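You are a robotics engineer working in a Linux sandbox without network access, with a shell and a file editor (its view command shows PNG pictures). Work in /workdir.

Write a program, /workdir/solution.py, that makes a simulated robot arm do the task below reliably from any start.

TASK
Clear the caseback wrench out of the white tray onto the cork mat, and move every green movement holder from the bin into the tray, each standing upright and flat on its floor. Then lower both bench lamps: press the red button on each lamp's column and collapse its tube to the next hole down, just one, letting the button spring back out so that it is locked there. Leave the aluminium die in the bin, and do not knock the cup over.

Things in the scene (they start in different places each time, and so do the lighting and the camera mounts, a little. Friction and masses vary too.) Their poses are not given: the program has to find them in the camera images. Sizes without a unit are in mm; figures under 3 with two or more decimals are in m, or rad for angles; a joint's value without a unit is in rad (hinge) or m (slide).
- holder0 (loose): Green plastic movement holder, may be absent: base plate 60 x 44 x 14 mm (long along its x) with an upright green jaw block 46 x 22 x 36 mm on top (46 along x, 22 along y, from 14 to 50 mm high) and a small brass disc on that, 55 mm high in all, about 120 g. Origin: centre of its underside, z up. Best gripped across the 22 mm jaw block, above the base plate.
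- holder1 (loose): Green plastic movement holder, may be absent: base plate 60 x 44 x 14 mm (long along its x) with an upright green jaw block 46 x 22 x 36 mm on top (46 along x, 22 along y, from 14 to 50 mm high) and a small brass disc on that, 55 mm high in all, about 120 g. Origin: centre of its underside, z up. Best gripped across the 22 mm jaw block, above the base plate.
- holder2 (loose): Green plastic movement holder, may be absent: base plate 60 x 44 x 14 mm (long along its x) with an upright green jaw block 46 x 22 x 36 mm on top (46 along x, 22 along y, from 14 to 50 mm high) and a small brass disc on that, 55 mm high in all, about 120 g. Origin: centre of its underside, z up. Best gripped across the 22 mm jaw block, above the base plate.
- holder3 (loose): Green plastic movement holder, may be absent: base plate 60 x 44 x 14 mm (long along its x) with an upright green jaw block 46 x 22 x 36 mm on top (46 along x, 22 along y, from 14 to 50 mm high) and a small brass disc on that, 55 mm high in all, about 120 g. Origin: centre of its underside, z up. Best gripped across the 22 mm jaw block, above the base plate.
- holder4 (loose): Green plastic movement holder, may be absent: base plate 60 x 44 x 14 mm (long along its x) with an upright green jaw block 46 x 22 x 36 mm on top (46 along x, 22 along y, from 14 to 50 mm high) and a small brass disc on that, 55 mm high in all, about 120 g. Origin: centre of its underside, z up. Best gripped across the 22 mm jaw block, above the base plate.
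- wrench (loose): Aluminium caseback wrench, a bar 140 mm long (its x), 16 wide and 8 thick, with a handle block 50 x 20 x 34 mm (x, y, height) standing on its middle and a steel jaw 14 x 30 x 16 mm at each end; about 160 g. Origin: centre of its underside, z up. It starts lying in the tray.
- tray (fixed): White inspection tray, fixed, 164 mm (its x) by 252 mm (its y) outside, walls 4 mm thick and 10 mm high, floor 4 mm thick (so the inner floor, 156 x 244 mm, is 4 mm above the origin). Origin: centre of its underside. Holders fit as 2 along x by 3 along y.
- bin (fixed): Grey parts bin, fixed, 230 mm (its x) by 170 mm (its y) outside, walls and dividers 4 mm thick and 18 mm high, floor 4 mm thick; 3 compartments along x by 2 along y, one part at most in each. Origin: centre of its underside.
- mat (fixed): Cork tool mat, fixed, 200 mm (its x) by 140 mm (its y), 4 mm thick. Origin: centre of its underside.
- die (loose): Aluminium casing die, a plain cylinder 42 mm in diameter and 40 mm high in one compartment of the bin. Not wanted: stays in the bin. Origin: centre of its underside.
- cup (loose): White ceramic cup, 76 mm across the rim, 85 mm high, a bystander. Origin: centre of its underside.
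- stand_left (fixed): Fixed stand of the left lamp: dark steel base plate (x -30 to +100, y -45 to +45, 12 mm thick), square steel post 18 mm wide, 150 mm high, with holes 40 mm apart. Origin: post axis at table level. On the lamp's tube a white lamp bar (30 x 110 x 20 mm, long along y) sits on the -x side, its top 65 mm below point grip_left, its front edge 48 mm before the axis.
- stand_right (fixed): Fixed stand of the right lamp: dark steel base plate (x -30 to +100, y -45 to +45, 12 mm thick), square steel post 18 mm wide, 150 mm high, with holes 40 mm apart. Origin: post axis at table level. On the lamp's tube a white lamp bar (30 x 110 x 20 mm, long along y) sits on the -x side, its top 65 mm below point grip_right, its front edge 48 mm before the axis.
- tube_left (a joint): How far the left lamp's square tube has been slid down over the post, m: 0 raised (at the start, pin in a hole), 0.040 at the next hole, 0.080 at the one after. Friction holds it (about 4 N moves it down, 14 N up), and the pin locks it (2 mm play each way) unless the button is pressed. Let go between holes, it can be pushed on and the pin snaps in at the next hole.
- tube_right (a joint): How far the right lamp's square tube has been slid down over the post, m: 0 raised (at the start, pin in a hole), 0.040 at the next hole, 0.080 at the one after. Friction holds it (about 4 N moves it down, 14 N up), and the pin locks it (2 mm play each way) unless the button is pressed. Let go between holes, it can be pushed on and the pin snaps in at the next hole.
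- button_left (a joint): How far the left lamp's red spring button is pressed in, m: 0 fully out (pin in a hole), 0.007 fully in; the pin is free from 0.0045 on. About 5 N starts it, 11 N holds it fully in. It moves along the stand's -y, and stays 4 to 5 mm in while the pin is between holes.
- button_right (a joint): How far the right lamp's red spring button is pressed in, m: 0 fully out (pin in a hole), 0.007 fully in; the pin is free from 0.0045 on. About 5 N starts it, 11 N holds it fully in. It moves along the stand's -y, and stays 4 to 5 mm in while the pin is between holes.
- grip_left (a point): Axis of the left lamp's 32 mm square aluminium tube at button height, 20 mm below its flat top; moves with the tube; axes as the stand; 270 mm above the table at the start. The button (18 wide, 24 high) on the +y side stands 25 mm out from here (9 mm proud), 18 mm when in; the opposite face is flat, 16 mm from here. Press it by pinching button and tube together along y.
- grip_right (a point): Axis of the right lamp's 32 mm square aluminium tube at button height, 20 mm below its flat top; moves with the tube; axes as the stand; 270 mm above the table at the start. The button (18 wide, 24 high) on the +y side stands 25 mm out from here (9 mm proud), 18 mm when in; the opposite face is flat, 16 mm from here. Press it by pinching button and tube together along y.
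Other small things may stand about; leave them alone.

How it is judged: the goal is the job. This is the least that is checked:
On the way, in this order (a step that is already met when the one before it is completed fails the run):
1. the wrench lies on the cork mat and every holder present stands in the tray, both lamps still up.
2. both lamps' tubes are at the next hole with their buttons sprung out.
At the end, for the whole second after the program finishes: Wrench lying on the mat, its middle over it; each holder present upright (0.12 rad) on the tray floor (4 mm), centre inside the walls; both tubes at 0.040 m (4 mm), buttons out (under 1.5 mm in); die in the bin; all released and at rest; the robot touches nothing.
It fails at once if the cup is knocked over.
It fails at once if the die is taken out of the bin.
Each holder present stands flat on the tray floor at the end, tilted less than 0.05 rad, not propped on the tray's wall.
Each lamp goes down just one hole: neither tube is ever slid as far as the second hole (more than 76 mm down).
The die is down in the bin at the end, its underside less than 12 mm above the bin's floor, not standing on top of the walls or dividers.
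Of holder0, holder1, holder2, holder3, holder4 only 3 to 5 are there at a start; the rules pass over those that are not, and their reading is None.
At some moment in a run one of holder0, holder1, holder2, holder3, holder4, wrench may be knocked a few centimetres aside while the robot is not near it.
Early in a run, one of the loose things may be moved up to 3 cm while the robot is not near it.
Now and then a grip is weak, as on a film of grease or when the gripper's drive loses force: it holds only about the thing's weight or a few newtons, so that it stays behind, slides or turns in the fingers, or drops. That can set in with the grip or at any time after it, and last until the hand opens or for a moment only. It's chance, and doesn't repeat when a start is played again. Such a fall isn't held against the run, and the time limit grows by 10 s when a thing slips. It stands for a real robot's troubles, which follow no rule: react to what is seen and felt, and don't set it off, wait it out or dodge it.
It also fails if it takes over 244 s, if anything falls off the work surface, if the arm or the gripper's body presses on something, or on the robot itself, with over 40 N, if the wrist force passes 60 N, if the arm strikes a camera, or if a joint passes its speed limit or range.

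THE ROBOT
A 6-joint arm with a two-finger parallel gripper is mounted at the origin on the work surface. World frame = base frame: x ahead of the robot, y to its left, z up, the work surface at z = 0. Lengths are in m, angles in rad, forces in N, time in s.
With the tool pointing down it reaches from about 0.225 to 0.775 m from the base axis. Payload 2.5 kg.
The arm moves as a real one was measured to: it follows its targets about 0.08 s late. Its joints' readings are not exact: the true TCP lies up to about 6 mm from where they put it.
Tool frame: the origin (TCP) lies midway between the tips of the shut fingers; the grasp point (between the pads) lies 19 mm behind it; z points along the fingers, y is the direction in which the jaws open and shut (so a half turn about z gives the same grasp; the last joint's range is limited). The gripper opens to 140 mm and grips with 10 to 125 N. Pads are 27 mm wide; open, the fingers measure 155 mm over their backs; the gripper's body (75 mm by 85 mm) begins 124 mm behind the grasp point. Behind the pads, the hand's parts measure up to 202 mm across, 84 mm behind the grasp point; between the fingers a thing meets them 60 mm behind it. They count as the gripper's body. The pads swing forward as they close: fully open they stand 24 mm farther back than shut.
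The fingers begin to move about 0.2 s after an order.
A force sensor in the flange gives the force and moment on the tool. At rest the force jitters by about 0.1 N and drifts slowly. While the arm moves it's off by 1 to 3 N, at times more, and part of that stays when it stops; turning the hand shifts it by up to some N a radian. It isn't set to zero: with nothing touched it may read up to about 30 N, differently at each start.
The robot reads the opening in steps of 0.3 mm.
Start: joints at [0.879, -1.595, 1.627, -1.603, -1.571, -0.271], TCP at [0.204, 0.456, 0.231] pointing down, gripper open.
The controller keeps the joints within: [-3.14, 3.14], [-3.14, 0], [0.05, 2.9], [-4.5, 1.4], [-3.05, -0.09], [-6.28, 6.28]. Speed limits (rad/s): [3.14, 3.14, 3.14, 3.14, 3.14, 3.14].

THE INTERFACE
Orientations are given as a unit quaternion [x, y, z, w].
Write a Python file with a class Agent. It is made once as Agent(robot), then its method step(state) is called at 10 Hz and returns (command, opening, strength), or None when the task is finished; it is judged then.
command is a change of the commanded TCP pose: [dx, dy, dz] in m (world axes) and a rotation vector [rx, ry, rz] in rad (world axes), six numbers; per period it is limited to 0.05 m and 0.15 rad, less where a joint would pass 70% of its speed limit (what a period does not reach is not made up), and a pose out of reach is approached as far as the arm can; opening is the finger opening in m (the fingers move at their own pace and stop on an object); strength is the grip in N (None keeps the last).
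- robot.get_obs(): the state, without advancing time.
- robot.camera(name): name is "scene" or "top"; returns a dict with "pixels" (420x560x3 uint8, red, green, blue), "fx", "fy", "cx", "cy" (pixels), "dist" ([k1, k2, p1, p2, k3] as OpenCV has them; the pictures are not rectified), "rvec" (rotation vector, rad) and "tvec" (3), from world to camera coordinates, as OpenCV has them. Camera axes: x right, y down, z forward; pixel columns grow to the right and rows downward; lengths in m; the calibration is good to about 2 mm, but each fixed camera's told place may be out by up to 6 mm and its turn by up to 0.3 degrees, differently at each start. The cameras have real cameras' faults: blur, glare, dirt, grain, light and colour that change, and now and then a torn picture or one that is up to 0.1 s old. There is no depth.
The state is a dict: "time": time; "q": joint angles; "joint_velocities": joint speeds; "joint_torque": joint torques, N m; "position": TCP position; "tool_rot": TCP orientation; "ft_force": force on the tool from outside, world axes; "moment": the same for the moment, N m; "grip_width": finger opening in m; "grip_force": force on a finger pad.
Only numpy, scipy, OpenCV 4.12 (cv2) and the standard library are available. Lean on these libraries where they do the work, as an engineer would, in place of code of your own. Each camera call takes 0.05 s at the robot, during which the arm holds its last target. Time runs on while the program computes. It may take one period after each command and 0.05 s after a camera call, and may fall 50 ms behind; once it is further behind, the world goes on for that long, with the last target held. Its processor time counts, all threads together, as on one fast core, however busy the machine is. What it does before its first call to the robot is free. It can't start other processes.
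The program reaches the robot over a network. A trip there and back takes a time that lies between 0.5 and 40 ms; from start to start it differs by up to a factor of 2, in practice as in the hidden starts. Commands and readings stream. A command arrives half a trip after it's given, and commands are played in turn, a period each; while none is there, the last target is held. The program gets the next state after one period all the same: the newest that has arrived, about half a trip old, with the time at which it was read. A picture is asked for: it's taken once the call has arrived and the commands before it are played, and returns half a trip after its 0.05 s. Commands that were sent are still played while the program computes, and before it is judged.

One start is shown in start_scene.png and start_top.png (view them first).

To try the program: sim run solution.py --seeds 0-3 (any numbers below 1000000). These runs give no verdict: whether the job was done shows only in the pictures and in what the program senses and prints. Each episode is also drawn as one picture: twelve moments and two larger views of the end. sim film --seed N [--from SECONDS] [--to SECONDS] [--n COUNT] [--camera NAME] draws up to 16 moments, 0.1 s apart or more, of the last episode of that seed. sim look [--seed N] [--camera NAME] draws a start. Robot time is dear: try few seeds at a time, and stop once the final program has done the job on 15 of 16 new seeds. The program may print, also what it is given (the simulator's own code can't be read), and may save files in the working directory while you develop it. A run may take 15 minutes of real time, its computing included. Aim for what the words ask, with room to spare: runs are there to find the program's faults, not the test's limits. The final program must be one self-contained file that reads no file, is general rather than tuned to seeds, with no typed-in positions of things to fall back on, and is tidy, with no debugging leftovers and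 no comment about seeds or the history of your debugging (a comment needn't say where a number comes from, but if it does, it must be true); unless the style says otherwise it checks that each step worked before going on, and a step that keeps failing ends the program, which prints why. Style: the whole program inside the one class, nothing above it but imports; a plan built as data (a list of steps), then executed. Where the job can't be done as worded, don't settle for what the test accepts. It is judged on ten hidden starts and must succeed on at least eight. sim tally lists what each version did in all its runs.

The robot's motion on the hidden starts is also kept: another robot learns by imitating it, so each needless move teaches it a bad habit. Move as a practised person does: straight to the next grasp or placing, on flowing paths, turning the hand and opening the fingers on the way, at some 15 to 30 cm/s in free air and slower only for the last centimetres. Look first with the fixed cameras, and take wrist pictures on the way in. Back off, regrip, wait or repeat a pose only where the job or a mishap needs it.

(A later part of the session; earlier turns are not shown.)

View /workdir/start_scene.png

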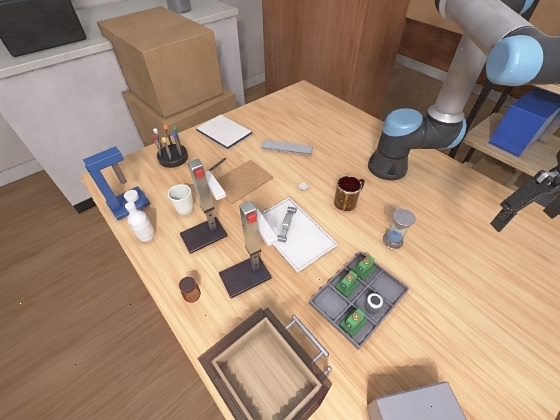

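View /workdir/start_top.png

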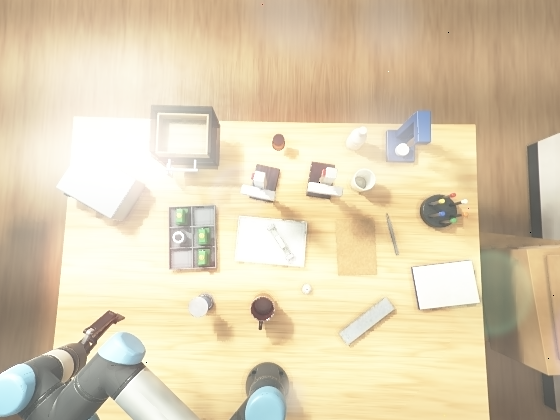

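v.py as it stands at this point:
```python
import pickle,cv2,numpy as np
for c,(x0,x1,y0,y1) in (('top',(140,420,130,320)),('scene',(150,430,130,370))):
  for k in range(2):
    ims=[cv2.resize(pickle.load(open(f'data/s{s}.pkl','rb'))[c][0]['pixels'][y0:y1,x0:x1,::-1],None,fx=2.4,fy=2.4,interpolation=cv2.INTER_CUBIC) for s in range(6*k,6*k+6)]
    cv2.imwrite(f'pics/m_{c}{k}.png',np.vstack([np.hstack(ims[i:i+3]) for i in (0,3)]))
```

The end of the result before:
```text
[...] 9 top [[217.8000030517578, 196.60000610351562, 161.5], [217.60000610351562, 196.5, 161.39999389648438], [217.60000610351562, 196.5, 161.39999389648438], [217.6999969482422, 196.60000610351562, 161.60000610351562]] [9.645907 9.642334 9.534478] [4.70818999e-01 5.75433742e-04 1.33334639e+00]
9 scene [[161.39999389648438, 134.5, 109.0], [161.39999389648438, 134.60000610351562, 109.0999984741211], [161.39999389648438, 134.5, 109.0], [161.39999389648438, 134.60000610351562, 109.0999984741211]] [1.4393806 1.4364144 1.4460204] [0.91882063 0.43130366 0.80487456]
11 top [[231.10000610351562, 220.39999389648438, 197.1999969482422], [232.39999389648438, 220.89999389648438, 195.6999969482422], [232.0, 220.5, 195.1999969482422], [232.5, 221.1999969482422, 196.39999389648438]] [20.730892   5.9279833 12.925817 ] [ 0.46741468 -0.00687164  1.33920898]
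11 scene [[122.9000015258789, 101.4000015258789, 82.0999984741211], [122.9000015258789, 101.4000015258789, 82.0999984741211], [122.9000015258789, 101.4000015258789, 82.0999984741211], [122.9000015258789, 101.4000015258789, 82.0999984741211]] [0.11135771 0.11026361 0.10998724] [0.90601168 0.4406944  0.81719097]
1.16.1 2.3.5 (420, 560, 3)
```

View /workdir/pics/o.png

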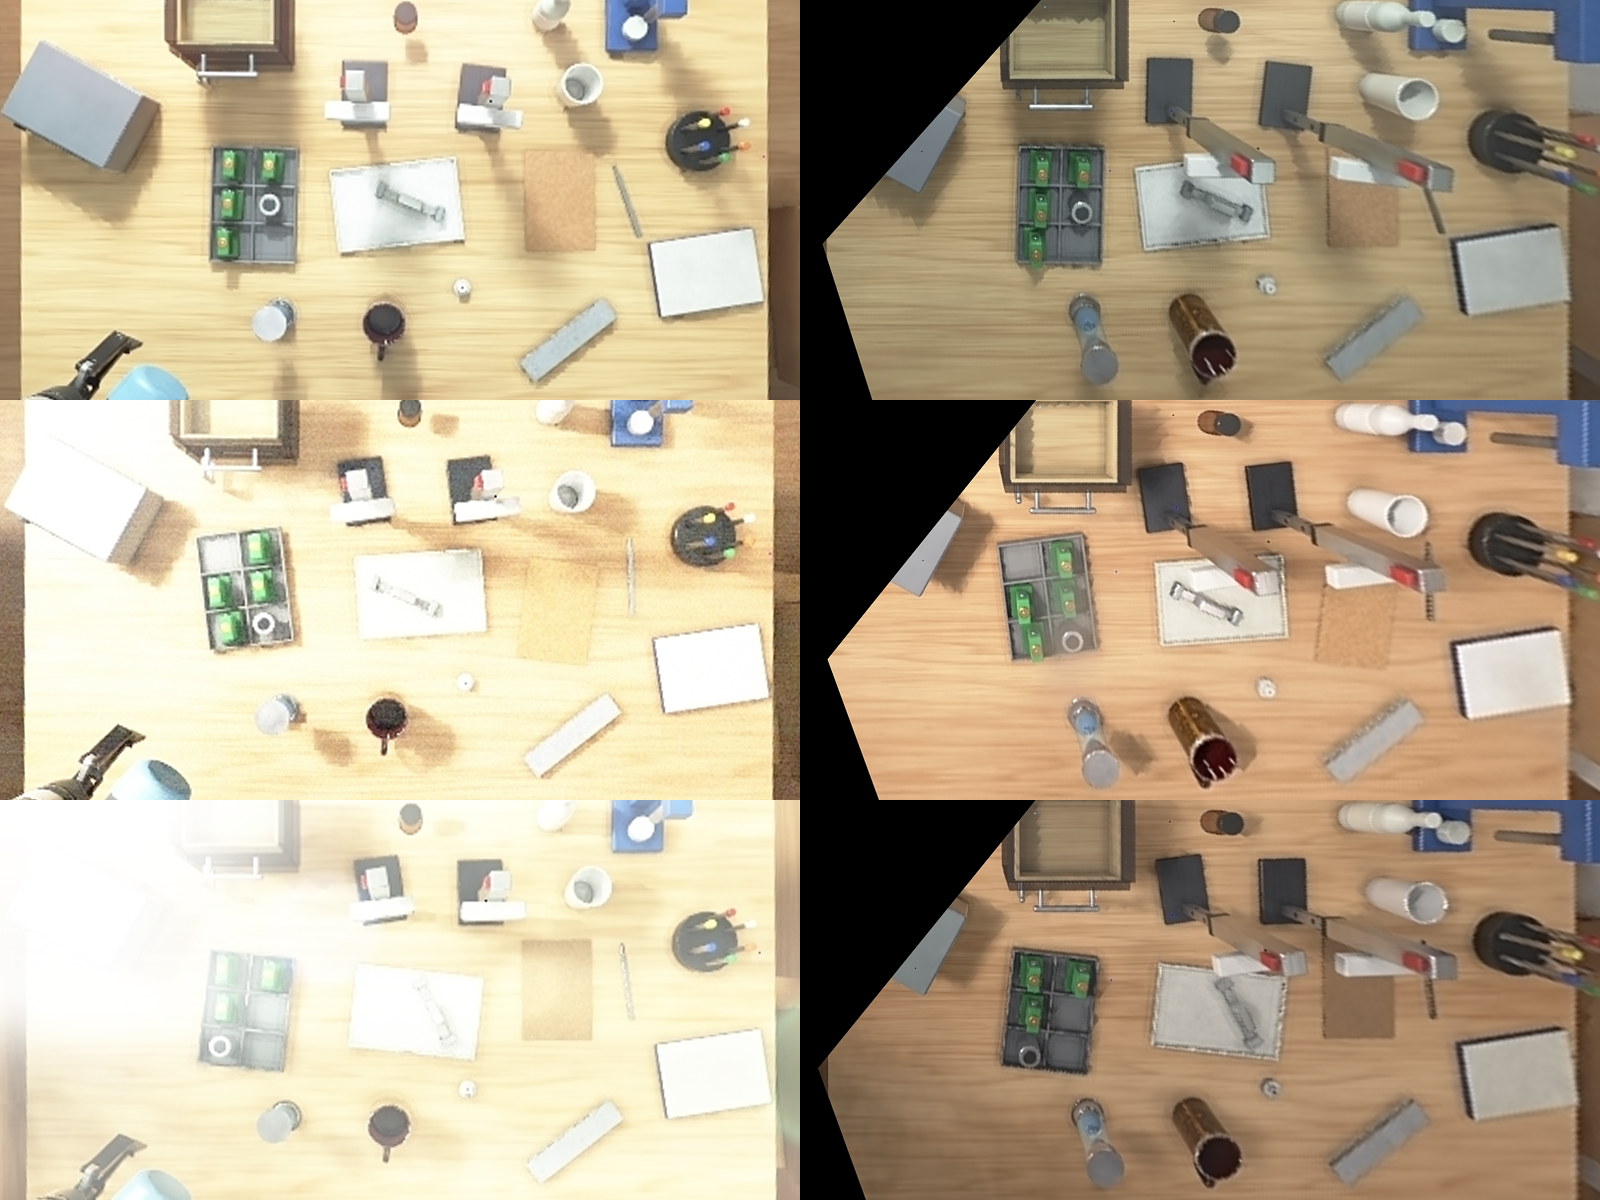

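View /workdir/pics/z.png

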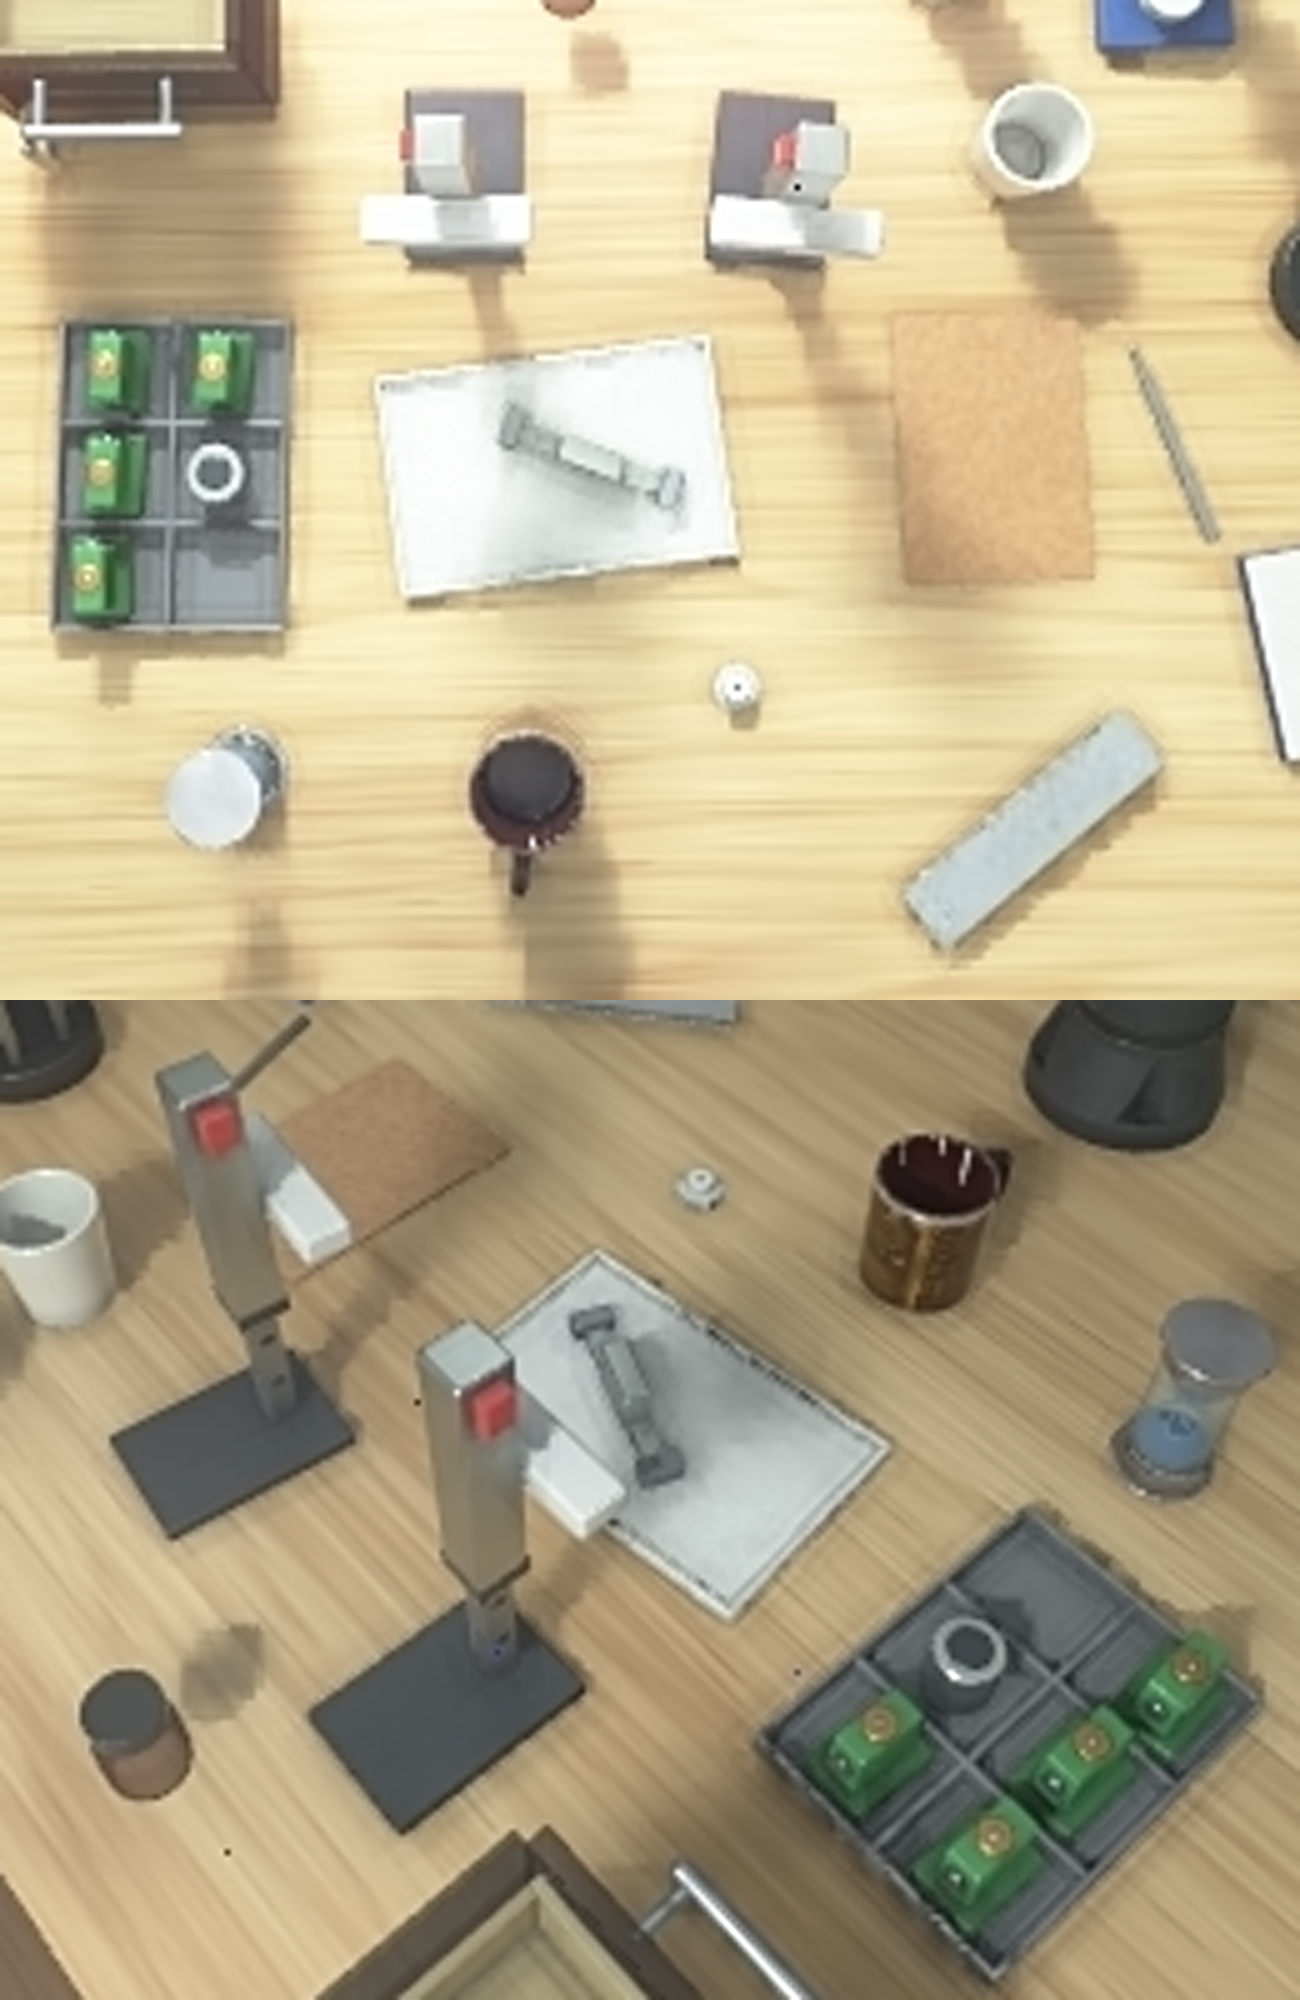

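```bash
cd /workdir; cat > head.txt <<'E'
import itertools
from types import SimpleNamespace

import cv2
import numpy as np
from scipy import ndimage, optimize
from scipy.spatial.transform import Rotation


class Agent:
    """Moves the wrench to the mat and the holders to the tray, then lowers both lamps one hole.

    Things are found by fitting box models to both fixed cameras. A flat pose is (x, y, yaw).
    Every step of the plan is a generator that yields one robot command per period.
    """

    # Shapes, as boxes (x0, x1, y0, y1, z0, z1) in the thing's own frame.
    HOLDER = np.array([[-30, 30, -22, 22, 0, 14], [-23, 23, -11, 11, 14, 50]]) / 1e3
    WRENCH = np.array([[-56, 56, -8, 8, 4, 12], [-25, 25, -10, 10, 4, 42],
                       [-70, -56, -15, 15, 4, 20], [56, 70, -15, 15, 4, 20]]) / 1e3
    TRAY = np.array([[-82, 82, -126, 126, 0, 10]]) / 1e3
    BIN = np.array([[-115, 115, -85, 85, 0, 18]]) / 1e3
    MAT = np.array([[-100, 100, -70, 70, 0, 4]]) / 1e3
    LAMP = np.array([[-30, 100, -45, 45, 0, 12], [-9, 9, -9, 9, 12, 110],
                     [-16, 16, -16, 16, 110, 290], [-48, -18, -55, 55, 185, 205],
                     [-9, 9, 16, 25, 258, 282]]) / 1e3
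    CORNERS = np.array(list(itertools.product((0, 1), (2, 3), (4, 5))))
    CAMERAS = ("top", "scene")
    FLOOR = 0.004
    REACH = (0.225, 0.775)
    CELL = 0.004
E
cat > see.txt <<'E'

    # ------------------------------------------------------------------ geometry

    @staticmethod
    def spin(yaw):
        c, s = np.cos(yaw), np.sin(yaw)
        return np.array([[c, -s, 0], [s, c, 0], [0, 0, 1]])

    def to_world(self, pose, points):
        return np.asarray(points) @ self.spin(pose[2]).T + [pose[0], pose[1], 0]

    def to_local(self, pose, points):
        return (np.asarray(points) - [pose[0], pose[1], 0]) @ self.spin(pose[2])

    @staticmethod
    def lattice(*axes):
        return np.stack(np.meshgrid(*axes, indexing="ij"), -1)

    def arm_links(self):
        """The arm and the hand as capsules (end, end, radius)."""
        q, tip = self.state["q"], self.state["position"]
        tool = Rotation.from_quat(self.state["tool_rot"]).as_matrix()
        out, side, up = self.spin(q[0]).T
        upper, fore, hand = (out * np.cos(a) - up * np.sin(a) for a in np.cumsum(q[1:4]) + [0, 0, np.pi / 2])
        shoulder = 0.163 * up
        elbow = shoulder + 0.425 * upper
        wrist = elbow + 0.392 * fore
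        offset = 0.133 * side
        links = [(0 * up, shoulder, 0.08), (shoulder + offset, elbow + offset, 0.065),
                 (elbow + offset, elbow, 0.065), (elbow, wrist, 0.052), (wrist, wrist + offset, 0.052),
                 (wrist + offset - 0.02 * hand, wrist + offset + 0.1 * hand, 0.052),
                 (tip - 0.37 * tool[:, 2], tip - 0.17 * tool[:, 2], 0.052)]
        for across in (tool[:, 1], -tool[:, 1]):
            pad = tip + across * (self.state["grip_width"] / 2 + 0.004) - 0.012 * tool[:, 2]
            joint = pad - 0.055 * tool[:, 2]
            knuckle = pad + 0.035 * across - 0.1 * tool[:, 2]
            links += [(pad, joint, 0.017), (joint, knuckle, 0.022), (knuckle, tip - 0.17 * tool[:, 2], 0.028)]
        return links

    # ------------------------------------------------------------------ pictures

    def capture(self, name, frames=1):
        """A rectified picture, the median of some frames, with its projection."""
        shots = [self.robot.camera(name) for _ in range(frames)]
        shot = shots[0]
        lens = np.array([[shot["fx"], 0, shot["cx"]], [0, shot["fy"], shot["cy"]], [0, 0, 1]])
        pixels = np.sort([s["pixels"] for s in shots], axis=0)[frames // 2] if frames > 1 else shot["pixels"]
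        image = cv2.undistort(pixels, lens, np.asarray(shot["dist"])).astype(np.float32)
        turn = Rotation.from_rotvec(np.ravel(shot["rvec"])).as_matrix()
        view = SimpleNamespace(name=name, image=image, lens=lens, told_turn=turn,
                               told_eye=-turn.T @ np.ravel(shot["tvec"]), edges=None)
        self.mount(view, self.mount_error[name])
        view.clear = self.clear_mask(view)
        return view

    @staticmethod
    def mount(view, error):
        """Sets a view's projection, given the error (shift, turn) of its told mounting."""
        view.eye = view.told_eye + error[:3]
        turn = view.told_turn @ Rotation.from_rotvec(error[3:]).as_matrix()
        view.matrix = view.lens @ turn

    @staticmethod
    def project(view, points):
        rays = (points - view.eye) @ view.matrix.T
        return (rays[..., :2] / rays[..., 2:]).astype(np.float32)

    def clear_mask(self, view):
        """1 where neither the arm nor a lamp hides the bench."""
        mask = np.ones(view.image.shape[:2], np.uint8)
        for a, b, radius in self.arm_links():
            beads = np.linspace(a, b, 12)
            depths = (beads - view.eye) @ view.matrix[2]
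            for (u, v), depth in zip(self.project(view, beads), depths):
                if depth > 0.1:
                    cv2.circle(mask, (round(u), round(v)), round(radius * view.lens[0, 0] / depth), 0, -1)
        for lamp in self.lamps:
            boxes = self.to_world(lamp.pose, self.LAMP[2:, self.CORNERS]) - [0, 0, lamp.drop]
            self.paint(mask, self.project(view, boxes), 0)
        return mask

    @staticmethod
    def paint(canvas, boxes, value):
        """Fills the outlines of projected boxes."""
        for corners in boxes:
            cv2.fillConvexPoly(canvas, cv2.convexHull((corners * 16).astype(np.int32)), value, shift=4)
        return canvas

    def plan_view(self, view, picture, height):
        """A picture resampled on the bench grid at some height."""
        return cv2.remap(picture, self.project(view, self.bench + [0, 0, height]), None, cv2.INTER_LINEAR)

    # ------------------------------------------------------------------ fitting edges

    @staticmethod
    def edge_field(view):
        """Edge direction (cos 2a, sin 2a) per pixel, its length saturating with contrast."""
        if view.edges is None:
            mix = np.array([[0.33, 0.34, 0.33], [0.7, 0, -0.7], [-0.5, 1, -0.5]], np.float32)
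            image = cv2.GaussianBlur(cv2.transform(view.image, mix), (0, 0), 0.5)
            gx, gy = cv2.Scharr(image, -1, 1, 0, scale=1 / 32), cv2.Scharr(image, -1, 0, 1, scale=1 / 32)
            xx, yy, xy = (cv2.transform(p, np.ones((1, 3))) for p in (gx * gx, gy * gy, gx * gy))
            power = xx + yy
            scale = power + 0.5 * cv2.blur(power, (5, 5)) + 2 * np.median(power[::4, ::4]) + 1
            view.edges = cv2.merge([(xx - yy) / scale, 2 * xy / scale])
        return view.edges

    def edge_points(self, shape):
        """Points along a shape's edges, and the edges' directions there."""
        key = shape.tobytes()
        if key not in self.edge_cache:
            points, directions = [], []
            for box in shape[:, self.CORNERS]:
                for a, b in itertools.combinations(box, 2):
                    if np.count_nonzero(a != b) == 1:
                        length = np.linalg.norm(b - a)
                        count = max(1, round(length / 0.007))
                        points += [a + (b - a) * (i + 0.5) / count for i in range(count)]
                        directions += [(b - a) / length] * count
            self.edge_cache[key] = np.array(points), np.array(directions)
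        return self.edge_cache[key]

    def visible_edges(self, view, shape, pose):
        """The edge points that the shape does not hide itself, and the field expected at them."""
        points, directions = self.edge_points(shape)
        rays = (self.to_local(pose, view.eye) - points)[:, None] + 1e-9
        a = (shape[:, 0::2] + 1e-4 - points[:, None]) / rays
        b = (shape[:, 1::2] - 1e-4 - points[:, None]) / rays
        hidden = (np.maximum(np.minimum(a, b).max(2), 0) < np.maximum(a, b).min(2)).any(1)
        points, directions = points[~hidden], directions[~hidden]
        along = np.diff(self.project(view, self.to_world(pose, [points, points + 0.01 * directions])), axis=0)[0]
        angle = 2 * np.arctan2(along[:, 1], along[:, 0])
        return points, -np.stack([np.cos(angle), np.sin(angle)], -1)

    def edge_scores(self, views, shape, places, yaw):
        """How well the shape's edges match the pictures at each of many places."""
        total, weight = 0, 0
        for view in views:
            points, expected = self.visible_edges(view, shape, [*places.mean(0), yaw])
            rays = ((points @ self.spin(yaw).T - view.eye) @ view.matrix.T).astype(np.float32)
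            shifts = (places @ view.matrix[:, :2].T).astype(np.float32)
            u, v, depth = (shifts[:, i, None] + rays[:, i] for i in range(3))
            u, v = u / depth, v / depth
            field = cv2.remap(self.edge_field(view), u, v, cv2.INTER_LINEAR)
            clear = cv2.remap(view.clear, u, v, cv2.INTER_NEAREST)
            total += ((field[..., 0] * expected[:, 0] + field[..., 1] * expected[:, 1]) * clear).sum(1)
            weight += 0.7 * clear.sum(1) + 0.3 * len(points)
        return total / weight

    def best_pose(self, views, shape, places, yaws):
        scores = np.array([self.edge_scores(views, shape, places, yaw) for yaw in yaws])
        i, j = np.unravel_index(scores.argmax(), scores.shape)
        return np.array([*places[j], yaws[i]]), scores[i, j]

    def refine(self, views, shape, pose, steps=(0.003, 0.0015, 0.0007)):
        """The best pose near a given one, and its score."""
        grid = self.lattice(np.arange(-2, 3), np.arange(-2, 3)).reshape(-1, 2)
        lever = np.abs(shape[:, :4]).max()
        for step in steps:
            pose, score = self.best_pose(views, shape, pose[:2] + step * grid,
                                         pose[2] + step / lever * np.arange(-1, 2))
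        return pose, score

    # ------------------------------------------------------------------ finding the fixed things

    def rectangles(self, views, box, colour, count, allowed):
        """Poses of the best rectangles of a box's size that stand out in a mix of red, green and blue.

        The score is the flux of the normalised gradient into the rectangle, which is a box filter
        on the gradient's divergence.
        """
        sources = []
        for view in views:
            picture = self.plan_view(view, cv2.transform(view.image, np.array([colour])), box[5])
            gx, gy = np.gradient(cv2.GaussianBlur(picture, (0, 0), 1.3))
            size = np.hypot(gx, gy)
            gain = self.plan_view(view, view.clear, box[5]) * allowed / (size + 2 * np.median(size[allowed]) + 0.1)
            sources.append(-np.gradient(gx * gain, axis=0) - np.gradient(gy * gain, axis=1))
        source = np.mean(sources, 0).astype(np.float32)
        length, width = round((box[1] - box[0]) / self.CELL), round((box[3] - box[2]) / self.CELL)
        rows, side = source.shape
        found = []
        for yaw in np.arange(-np.pi / 2, np.pi / 2, 0.06):
            warp = cv2.getRotationMatrix2D((side / 2, rows / 2), -np.degrees(yaw), 1)
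            warp[1, 2] += (side - rows) / 2
            flux = cv2.boxFilter(cv2.warpAffine(source, warp, (side, side)), -1, (width, length), normalize=False)
            for _ in range(count):
                _, score, _, peak = cv2.minMaxLoc(flux)
                column, row = cv2.invertAffineTransform(warp) @ [*peak, 1]
                found.append((score, np.array([*(self.bench[0, 0, :2] + self.CELL * np.array([row, column])), yaw])))
                cv2.circle(flux, peak, width // 2, 0, -1)
        poses = []
        for _, pose in sorted(found, key=lambda f: -f[0]):
            if len(poses) < count and all(np.linalg.norm(pose[:2] - p[:2]) > 0.06 for p in poses):
                poses.append(pose)
        return poses

    def outside(self, pose, box, margin):
        """Cells of the bench grid that lie beyond a box's footprint."""
        local = self.to_local(pose, self.bench)[..., :2]
        return ((local < box[[0, 2]] - margin) | (local > box[[1, 3]] + margin)).any(-1)

    def find_fixtures(self, views):
        """Finds the lamps, the bin, the tray and the mat."""
        radius = np.linalg.norm(self.bench, axis=-1)
        free = (radius > self.REACH[0]) & (radius < self.REACH[1] + 0.1)
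        fits = []
        for plate in self.rectangles(views, self.LAMP[0], (-1, 0, 0), 4, free):
            ends = [np.array([*self.to_world(plate, [-0.035 * np.cos(turn), 0, 0])[:2], plate[2] + turn])
                    for turn in (0, np.pi)]
            fits.append(max((self.refine(views, self.LAMP, end, (0.004, 0.002)) for end in ends), key=lambda f: f[1]))
        fits = sorted(fits, key=lambda f: -f[1])[:2]
        self.require(fits[1][1] > 0.1, "cannot find both lamps")
        self.lamps = [SimpleNamespace(pose=pose, drop=0.0) for pose, _ in sorted(fits, key=lambda f: f[0][1])]
        for view in views:
            view.clear = self.clear_mask(view)
        free &= radius < self.REACH[1]
        for lamp in self.lamps:
            free &= self.outside(lamp.pose, self.LAMP[0], 0.012)
        poses = []
        for name, shape, colour in (("bin", self.BIN, (-1, 0, 0.3)), ("tray", self.TRAY, (-0.7, 0, 1)),
                                    ("mat", self.MAT, (0.3, -0.5, -0.8))):
            pose, score = self.refine(views, shape, self.rectangles(views, shape[0], colour, 1, free)[0])
            self.require(score > 0.03, f"cannot find the {name}")
            free &= self.outside(pose, shape[0], 0.012)
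            poses.append(pose)
        self.bin, self.tray, self.mat = poses

    def reconcile(self, views):
        """Adjusts the camera mounts and the fixtures' poses together until both cameras agree."""
        shapes = [self.BIN, self.TRAY, self.LAMP, self.LAMP]
        poses = [self.bin, self.tray] + [lamp.pose for lamp in self.lamps]
        marks = [shape[::2, self.CORNERS[1::2]][:2].reshape(-1, 3) for shape in shapes]
        seen = []
        for view in views:
            whole = SimpleNamespace(**{**vars(view), "clear": np.ones_like(view.clear)})
            for shape, pose, points in zip(shapes, poses, marks):
                own, _ = self.refine([whole if shape is self.LAMP else view], shape, pose, (0.004, 0.002, 0.001, 0.0005))
                seen.append(self.project(view, self.to_world(own, points)))
        seen = np.concatenate(seen)
        spread = np.repeat([0.003, 0.0026], 3)

        def residuals(x):
            points = np.concatenate([self.to_world(p, m) for p, m in zip(x[12:].reshape(-1, 3), marks)])
            pixels = []
            for view, error in zip(views, x[:12].reshape(2, 6)):
                self.mount(view, error)
                rays = (points - view.eye) @ view.matrix.T
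                pixels.append(rays[:, :2] / rays[:, 2:])
            return np.r_[(np.concatenate(pixels) - seen).ravel() / 0.8, (x[:12].reshape(2, 6) / spread).ravel()]

        x = optimize.least_squares(residuals, np.r_[np.zeros(12), np.ravel(poses)], loss="soft_l1",
                                   x_scale=0.01, max_nfev=10).x
        self.bin, self.tray, self.lamps[0].pose, self.lamps[1].pose = x[12:].reshape(-1, 3)
        for view, error in zip(views, x[:12].reshape(2, 6)):
            self.mount_error[view.name] = error
            self.mount(view, error)
            view.clear = self.clear_mask(view)

    # ------------------------------------------------------------------ finding the loose things

    def search_wrench(self, views, around, half_x, half_y):
        """The best wrench pose, and its score, in a rectangle about a pose."""
        grid = self.lattice(np.arange(-half_x, half_x, 0.005), np.arange(-half_y, half_y, 0.005), [0])
        places = self.to_world(around, grid.reshape(-1, 3))[:, :2]
        rough = [self.best_pose(views, self.WRENCH, places, [yaw]) for yaw in np.arange(0, np.pi, 0.1)]
        rough = sorted(rough, key=lambda f: -f[1])[:5]
        return max((self.refine(views, self.WRENCH, pose) for pose, _ in rough), key=lambda f: f[1])

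    @staticmethod
    def greenness(view):
        """Per pixel, from 0 to 1, how much of it a holder covers."""
        red, green, blue = cv2.split(cv2.GaussianBlur(view.image, (0, 0), 0.7))
        excess = np.maximum(green - np.maximum(0.75 * red + 0.25 * blue, blue), 0) * (green > red) / (green + 40)
        excess = cv2.morphologyEx(excess, cv2.MORPH_TOPHAT, np.ones((31, 31), np.uint8))
        excess = cv2.morphologyEx(excess, cv2.MORPH_CLOSE, cv2.getStructuringElement(cv2.MORPH_ELLIPSE, (3, 3)))
        level = cv2.dilate(cv2.blur(excess, (5, 5)), np.ones((21, 21), np.uint8))
        return np.clip(excess / np.maximum(0.8 * level, 0.05), 0, 1)

    def holder_boxes(self, position, turn):
        return self.HOLDER[:, self.CORNERS] @ turn.T + position

    def holder_patches(self, views, greens, centre):
        """Enlarged cut-outs about a point: +1 on green, -1 elsewhere, 0 where nothing can be told."""
        patches = []
        for view, green in zip(views, greens):
            corner = np.round(self.project(view, centre)) - 24
            warp = np.array([[3, 0, -3 * corner[0]], [0, 3, -3 * corner[1]]], float)
            patches.append((view, corner, cv2.warpAffine(green, warp, (144, 144))))
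        return patches

    def holder_match(self, patches, position, turn):
        """Per picture: the evidence inside a holder's outline, the area that can be told, the whole area."""
        boxes = self.holder_boxes(position, turn)
        disc = self.DISC @ turn.T + position
        sums = []
        for view, corner, patch in patches:
            mask = self.paint(np.zeros(patch.shape, np.uint8), 3 * (self.project(view, boxes) - corner), 1)
            if turn[:, 2] @ (view.eye - position) > 0:
                self.paint(mask, [3 * (self.project(view, disc) - corner)], 0)
            inside = patch[mask.view(bool)]
            sums.append((inside.sum(), np.count_nonzero(inside), inside.size))
        return np.array(sums)

    def fit_holder(self, patches, centre, turn, free=False, budget=60):
        """Fits a holder's outline, sliding and spinning it on the bench or, if free, in all six ways."""
        def pose(x):
            tilt = cv2.Rodrigues(np.array([x[4], x[5], 0]) * 0.2)[0] if free else np.eye(3)
            turned = tilt @ self.spin(0.25 * x[2]) @ turn
            middle = centre + 0.005 * np.array([x[0], x[1], x[3] if free else 0])
            return middle - self.HOLDER_MIDDLE * turned[:, 2], turned

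        size = 6 if free else 3
        best = optimize.minimize(lambda x: -self.holder_match(patches, *pose(x))[:, 0].sum(), np.zeros(size),
                                 method="Nelder-Mead",
                                 options=dict(initial_simplex=np.vstack([np.zeros(size), np.eye(size)]),
                                              maxfev=budget, xatol=0.08, fatol=10))
        position, turn = pose(best.x)
        evidence, told, area = self.holder_match(patches, position, turn).T
        return SimpleNamespace(position=position, turn=turn, centre=position + self.HOLDER_MIDDLE * turn[:, 2],
                               score=evidence.sum(), quality=evidence.sum() / max(told.sum(), 1),
                               seen=(told / np.maximum(area, 1)).sum())
E
cat > perc.py <<'E'
src=open('head.txt').read()+'''
    HOLDER_MIDDLE=0.022
    DISC=np.array([[0.0095*np.cos(a),0.0095*np.sin(a),z] for a in np.arange(8)*np.pi/4 for z in (0.05,0.055)])
    def __init__(self, robot):
        cv2.setNumThreads(1)
        self.robot=robot; self.lamps=[]; self.edge_cache={}
        self.mount_error={n:np.zeros(6) for n in self.CAMERAS}
        self.bench=self.lattice(np.arange(0.1,0.88,self.CELL),np.arange(-0.7,0.7,self.CELL),[0])[:,:,0]
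    def require(self,ok,why):
        if not ok: print('FAIL',why)
'''+open('see.txt').read()
exec(src)
E
cat > t1.py <<'E'
import pickle,sys,time,cv2,numpy as np,os
if os.path.exists('solution.py'): from solution import Agent
else: from perc import Agent
np.set_printoptions(precision=3,suppress=True,linewidth=200)
class R:
    def __init__(s,d): s.d=d;s.i=0
    def camera(s,n): s.i+=1; return s.d[n][s.i%len(s.d[n])]
out=[];gs=[]
for s in sys.argv[1:]:
    d=pickle.load(open(f'data/s{s}.pkl','rb'));a=Agent(R(d));a.state=d['st']
    t=[time.process_time()]
    V=[a.capture(n,3) for n in a.CAMERAS];t.append(time.process_time())
    a.find_fixtures(V);t.append(time.process_time());a.reconcile(V);t.append(time.process_time())
    w,sc=a.search_wrench(V,a.tray,.065,.11);t.append(time.process_time())
    things=[(a.BIN,a.bin),(a.TRAY,a.tray),(a.MAT,a.mat),(a.WRENCH,w)]+[(a.LAMP,l.pose) for l in a.lamps]
    print(s,np.diff(t),*[p for _,p in things]);print('    ',np.array([[a.edge_scores([v],sh,p[None,:2],p[2])[0] for sh,p in things[:4]] for v in V]).ravel(),*[1e3*e.round(4) for e in a.mount_error.values()])
    row=[];g=[]
    for v,(x0,y0) in zip(V,((150,135),(165,145))):
        k=2.6
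        im=cv2.resize(v.image[y0:y0+215,x0:x0+255,::-1].astype(np.uint8),None,fx=k,fy=k,interpolation=cv2.INTER_CUBIC)
        g.append(cv2.resize(a.greenness(v)[y0:y0+215,x0:x0+255]*255,None,fx=2,fy=2))
        for sh,p in things:
            for u in a.project(v,a.to_world(p,a.visible_edges(v,sh,p)[0])): cv2.circle(im,tuple((((u-[x0,y0]+.5)*k-.5)*16).astype(int).tolist()),12,(255,0,255),-1,cv2.LINE_AA,4)
        row.append(im)
    out.append(np.vstack(row));gs.append(np.vstack(g))
for i in range(0,len(out),3): cv2.imwrite(f'pics/f{i//3}.png',np.hstack(out[i:i+3]))
cv2.imwrite('pics/g.png',np.hstack(gs[:4]).astype(np.uint8))
E
python3 t1.py 0 9 11 7 2 5 1 3 4 6 8 10
```

View /workdir/pics/f0.png

View /workdir/pics/g.png

```text
0 [0.403 1.389 0.086 0.22 ] [0.519 0.305 0.069] [ 0.497 -0.046 -0.108] [ 0.504 -0.3   -0.146] [ 0.489 -0.089  0.626] [ 0.69  -0.159 -0.039] [ 0.695  0.02  -0.167]
     [0.537 0.602 0.372 0.306 0.392 0.375 0.362 0.174] [-3.  -0.7 -1.2  2.7 -2.5 -1.7] [ 3.   0.7  1.7 -0.7  1.6  1. ]
9 [0.159 1.009 0.101 0.225] [0.517 0.308 0.127] [ 0.508 -0.038  0.067] [ 0.264  0.092 -1.113] [ 0.504 -0.004  1.154] [ 0.679 -0.144  0.11 ] [0.677 0.069 0.148]
     [0.516 0.68  0.068 0.201 0.564 0.579 0.179 0.377] [-2.5  0.8 -0.5 -0.4 -1.4 -0.5] [ 2.5 -0.8  0.1 -0.   0.8 -0.4]
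11 [0.037 0.574 0.111 0.197] [ 0.482  0.302 -0.111] [ 0.479 -0.031 -0.115] [ 0.522 -0.312  0.004] [ 0.482 -0.064  0.474] [ 0.683 -0.16   0.016] [0.688 0.034 0.135]
     [0.583 0.657 0.561 0.15  0.547 0.52  0.492 0.324] [ 1.9 -0.5  0.5  0.5  1.2  0.5] [-1.9  0.5 -0.1 -0.8 -0.3  0.2]
7 [0.04  0.708 0.083 0.211] [0.493 0.3   0.093] [ 0.495 -0.007 -0.064] [ 0.516 -0.315 -0.078] [ 0.49  -0.047  0.054] [ 0.693 -0.141  0.251] [0.679 0.045 0.036]
     [0.571 0.628 0.53  0.271 0.447 0.424 0.411 0.209] [ 0.   1.  -0.  -0.8 -0.2  0.8] [-0.  -1.   0.3  0.4  0.3 -1.2]
2 [0.041 0.589 0.083 0.211] [ 0.513  0.3   -0.123] [ 0.49  -0.039 -0.098] [ 0.491 -0.307 -0.101] [ 0.488 -0.036  0.769] [ 0.696 -0.145 -0.155] [0.688 0.059 0.068]
     [0.52  0.633 0.416 0.26  0.467 0.444 0.437 0.28 ] [-2.1  1.  -2.4 -0.2 -1.7 -0.3] [ 2.1 -1.   2.   1.5  0.3 -0.5]
5 [0.043 0.648 0.08  0.221] [ 0.484  0.282 -0.135] [ 0.506 -0.01  -0.053] [0.427 0.288 1.467] [ 0.507 -0.036  0.1  ] [ 0.681 -0.16  -0.222] [0.688 0.075 0.171]
     [0.536 0.717 0.17  0.293 0.518 0.546 0.05  0.258] [ 1.3  0.4  3.7 -0.3  1.2 -0.2] [-1.3 -0.4 -2.2 -2.   0.2  0.4]
1 [0.041 0.55  0.088 0.224] [ 0.492  0.287 -0.023] [0.496 0.003 0.105] [ 0.427 -0.318  0.012] [ 0.501 -0.023  1.189] [ 0.672 -0.158 -0.13 ] [ 0.683  0.069 -0.034]
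     [0.648 0.688 0.232 0.278 0.571 0.493 0.216 0.372] [ 2.2 -1.5  0.7  1.3  1.1 -1.3] [-2.2  1.5 -0.   0.2 -0.4  3.6]
3 [0.043 0.478 0.09  0.218] [ 0.486  0.278 -0.085] [ 0.483 -0.048  0.011] [ 0.516 -0.33   0.011] [0.478 0.01  0.457] [ 0.678 -0.152 -0.118] [0.687 0.052 0.232]
     [0.571 0.626 0.661 0.287 0.445 0.402 0.426 0.258] [ 0.4  1.4 -0.4 -0.7  0.5 -0.8] [-0.4 -1.4  0.6  0.5 -0.6  0.5]
4 [0.036 0.579 0.08  0.209] [ 0.508  0.279 -0.095] [ 0.502 -0.029 -0.103] [ 0.516 -0.312 -0.011] [0.508 0.023 0.11 ] [ 0.689 -0.134  0.056] [ 0.681  0.063 -0.061]
     [0.557 0.651 0.505 0.299 0.458 0.439 0.422 0.185] [ 0.5  0.   0.5  0.7 -0.2 -4. ] [-0.5 -0.   0.8  0.2  1.   5.2]
6 [0.044 0.58  0.087 0.211] [ 0.531  0.288 -0.052] [ 0.496 -0.041 -0.023] [ 0.511 -0.327  0.116] [ 0.497 -0.083  0.6  ] [0.676 0.074 0.142] [0.635 0.241 3.15 ]
     [0.592 0.701 0.535 0.209 0.503 0.43  0.358 0.315] [ 0.5 -0.3 -1.6 -0.6  1.  -2.3] [-0.5  0.3 -0.1  2.7 -0.9  3. ]
8 [0.038 0.626 0.079 0.198] [ 0.531  0.28  -0.05 ] [ 0.492 -0.004  0.067] [ 0.477 -0.315 -0.064] [ 0.498 -0.045  0.453] [ 0.679 -0.157  0.062] [ 0.683  0.028 -0.034]
     [0.565 0.665 0.488 0.331 0.417 0.455 0.487 0.196] [ 1.2  0.4 -1.3  0.8  1.2  1. ] [-1.2 -0.4  2.  -0.4 -1.4 -0.8]
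10 [0.045 0.505 0.085 0.197] [0.506 0.268 0.106] [ 0.509 -0.047 -0.083] [ 0.217 -0.69   1.601] [ 0.51  -0.003  0.99 ] [ 0.674 -0.144  0.202] [0.689 0.062 0.221]
     [0.557 0.646 0.081 0.25  0.414 0.408 0.149 0.346] [ 0.3  1.2 -1.3  0.7  0.6 -0.1] [-0.3 -1.2  2.6 -0.4 -1.  -0.1]
```

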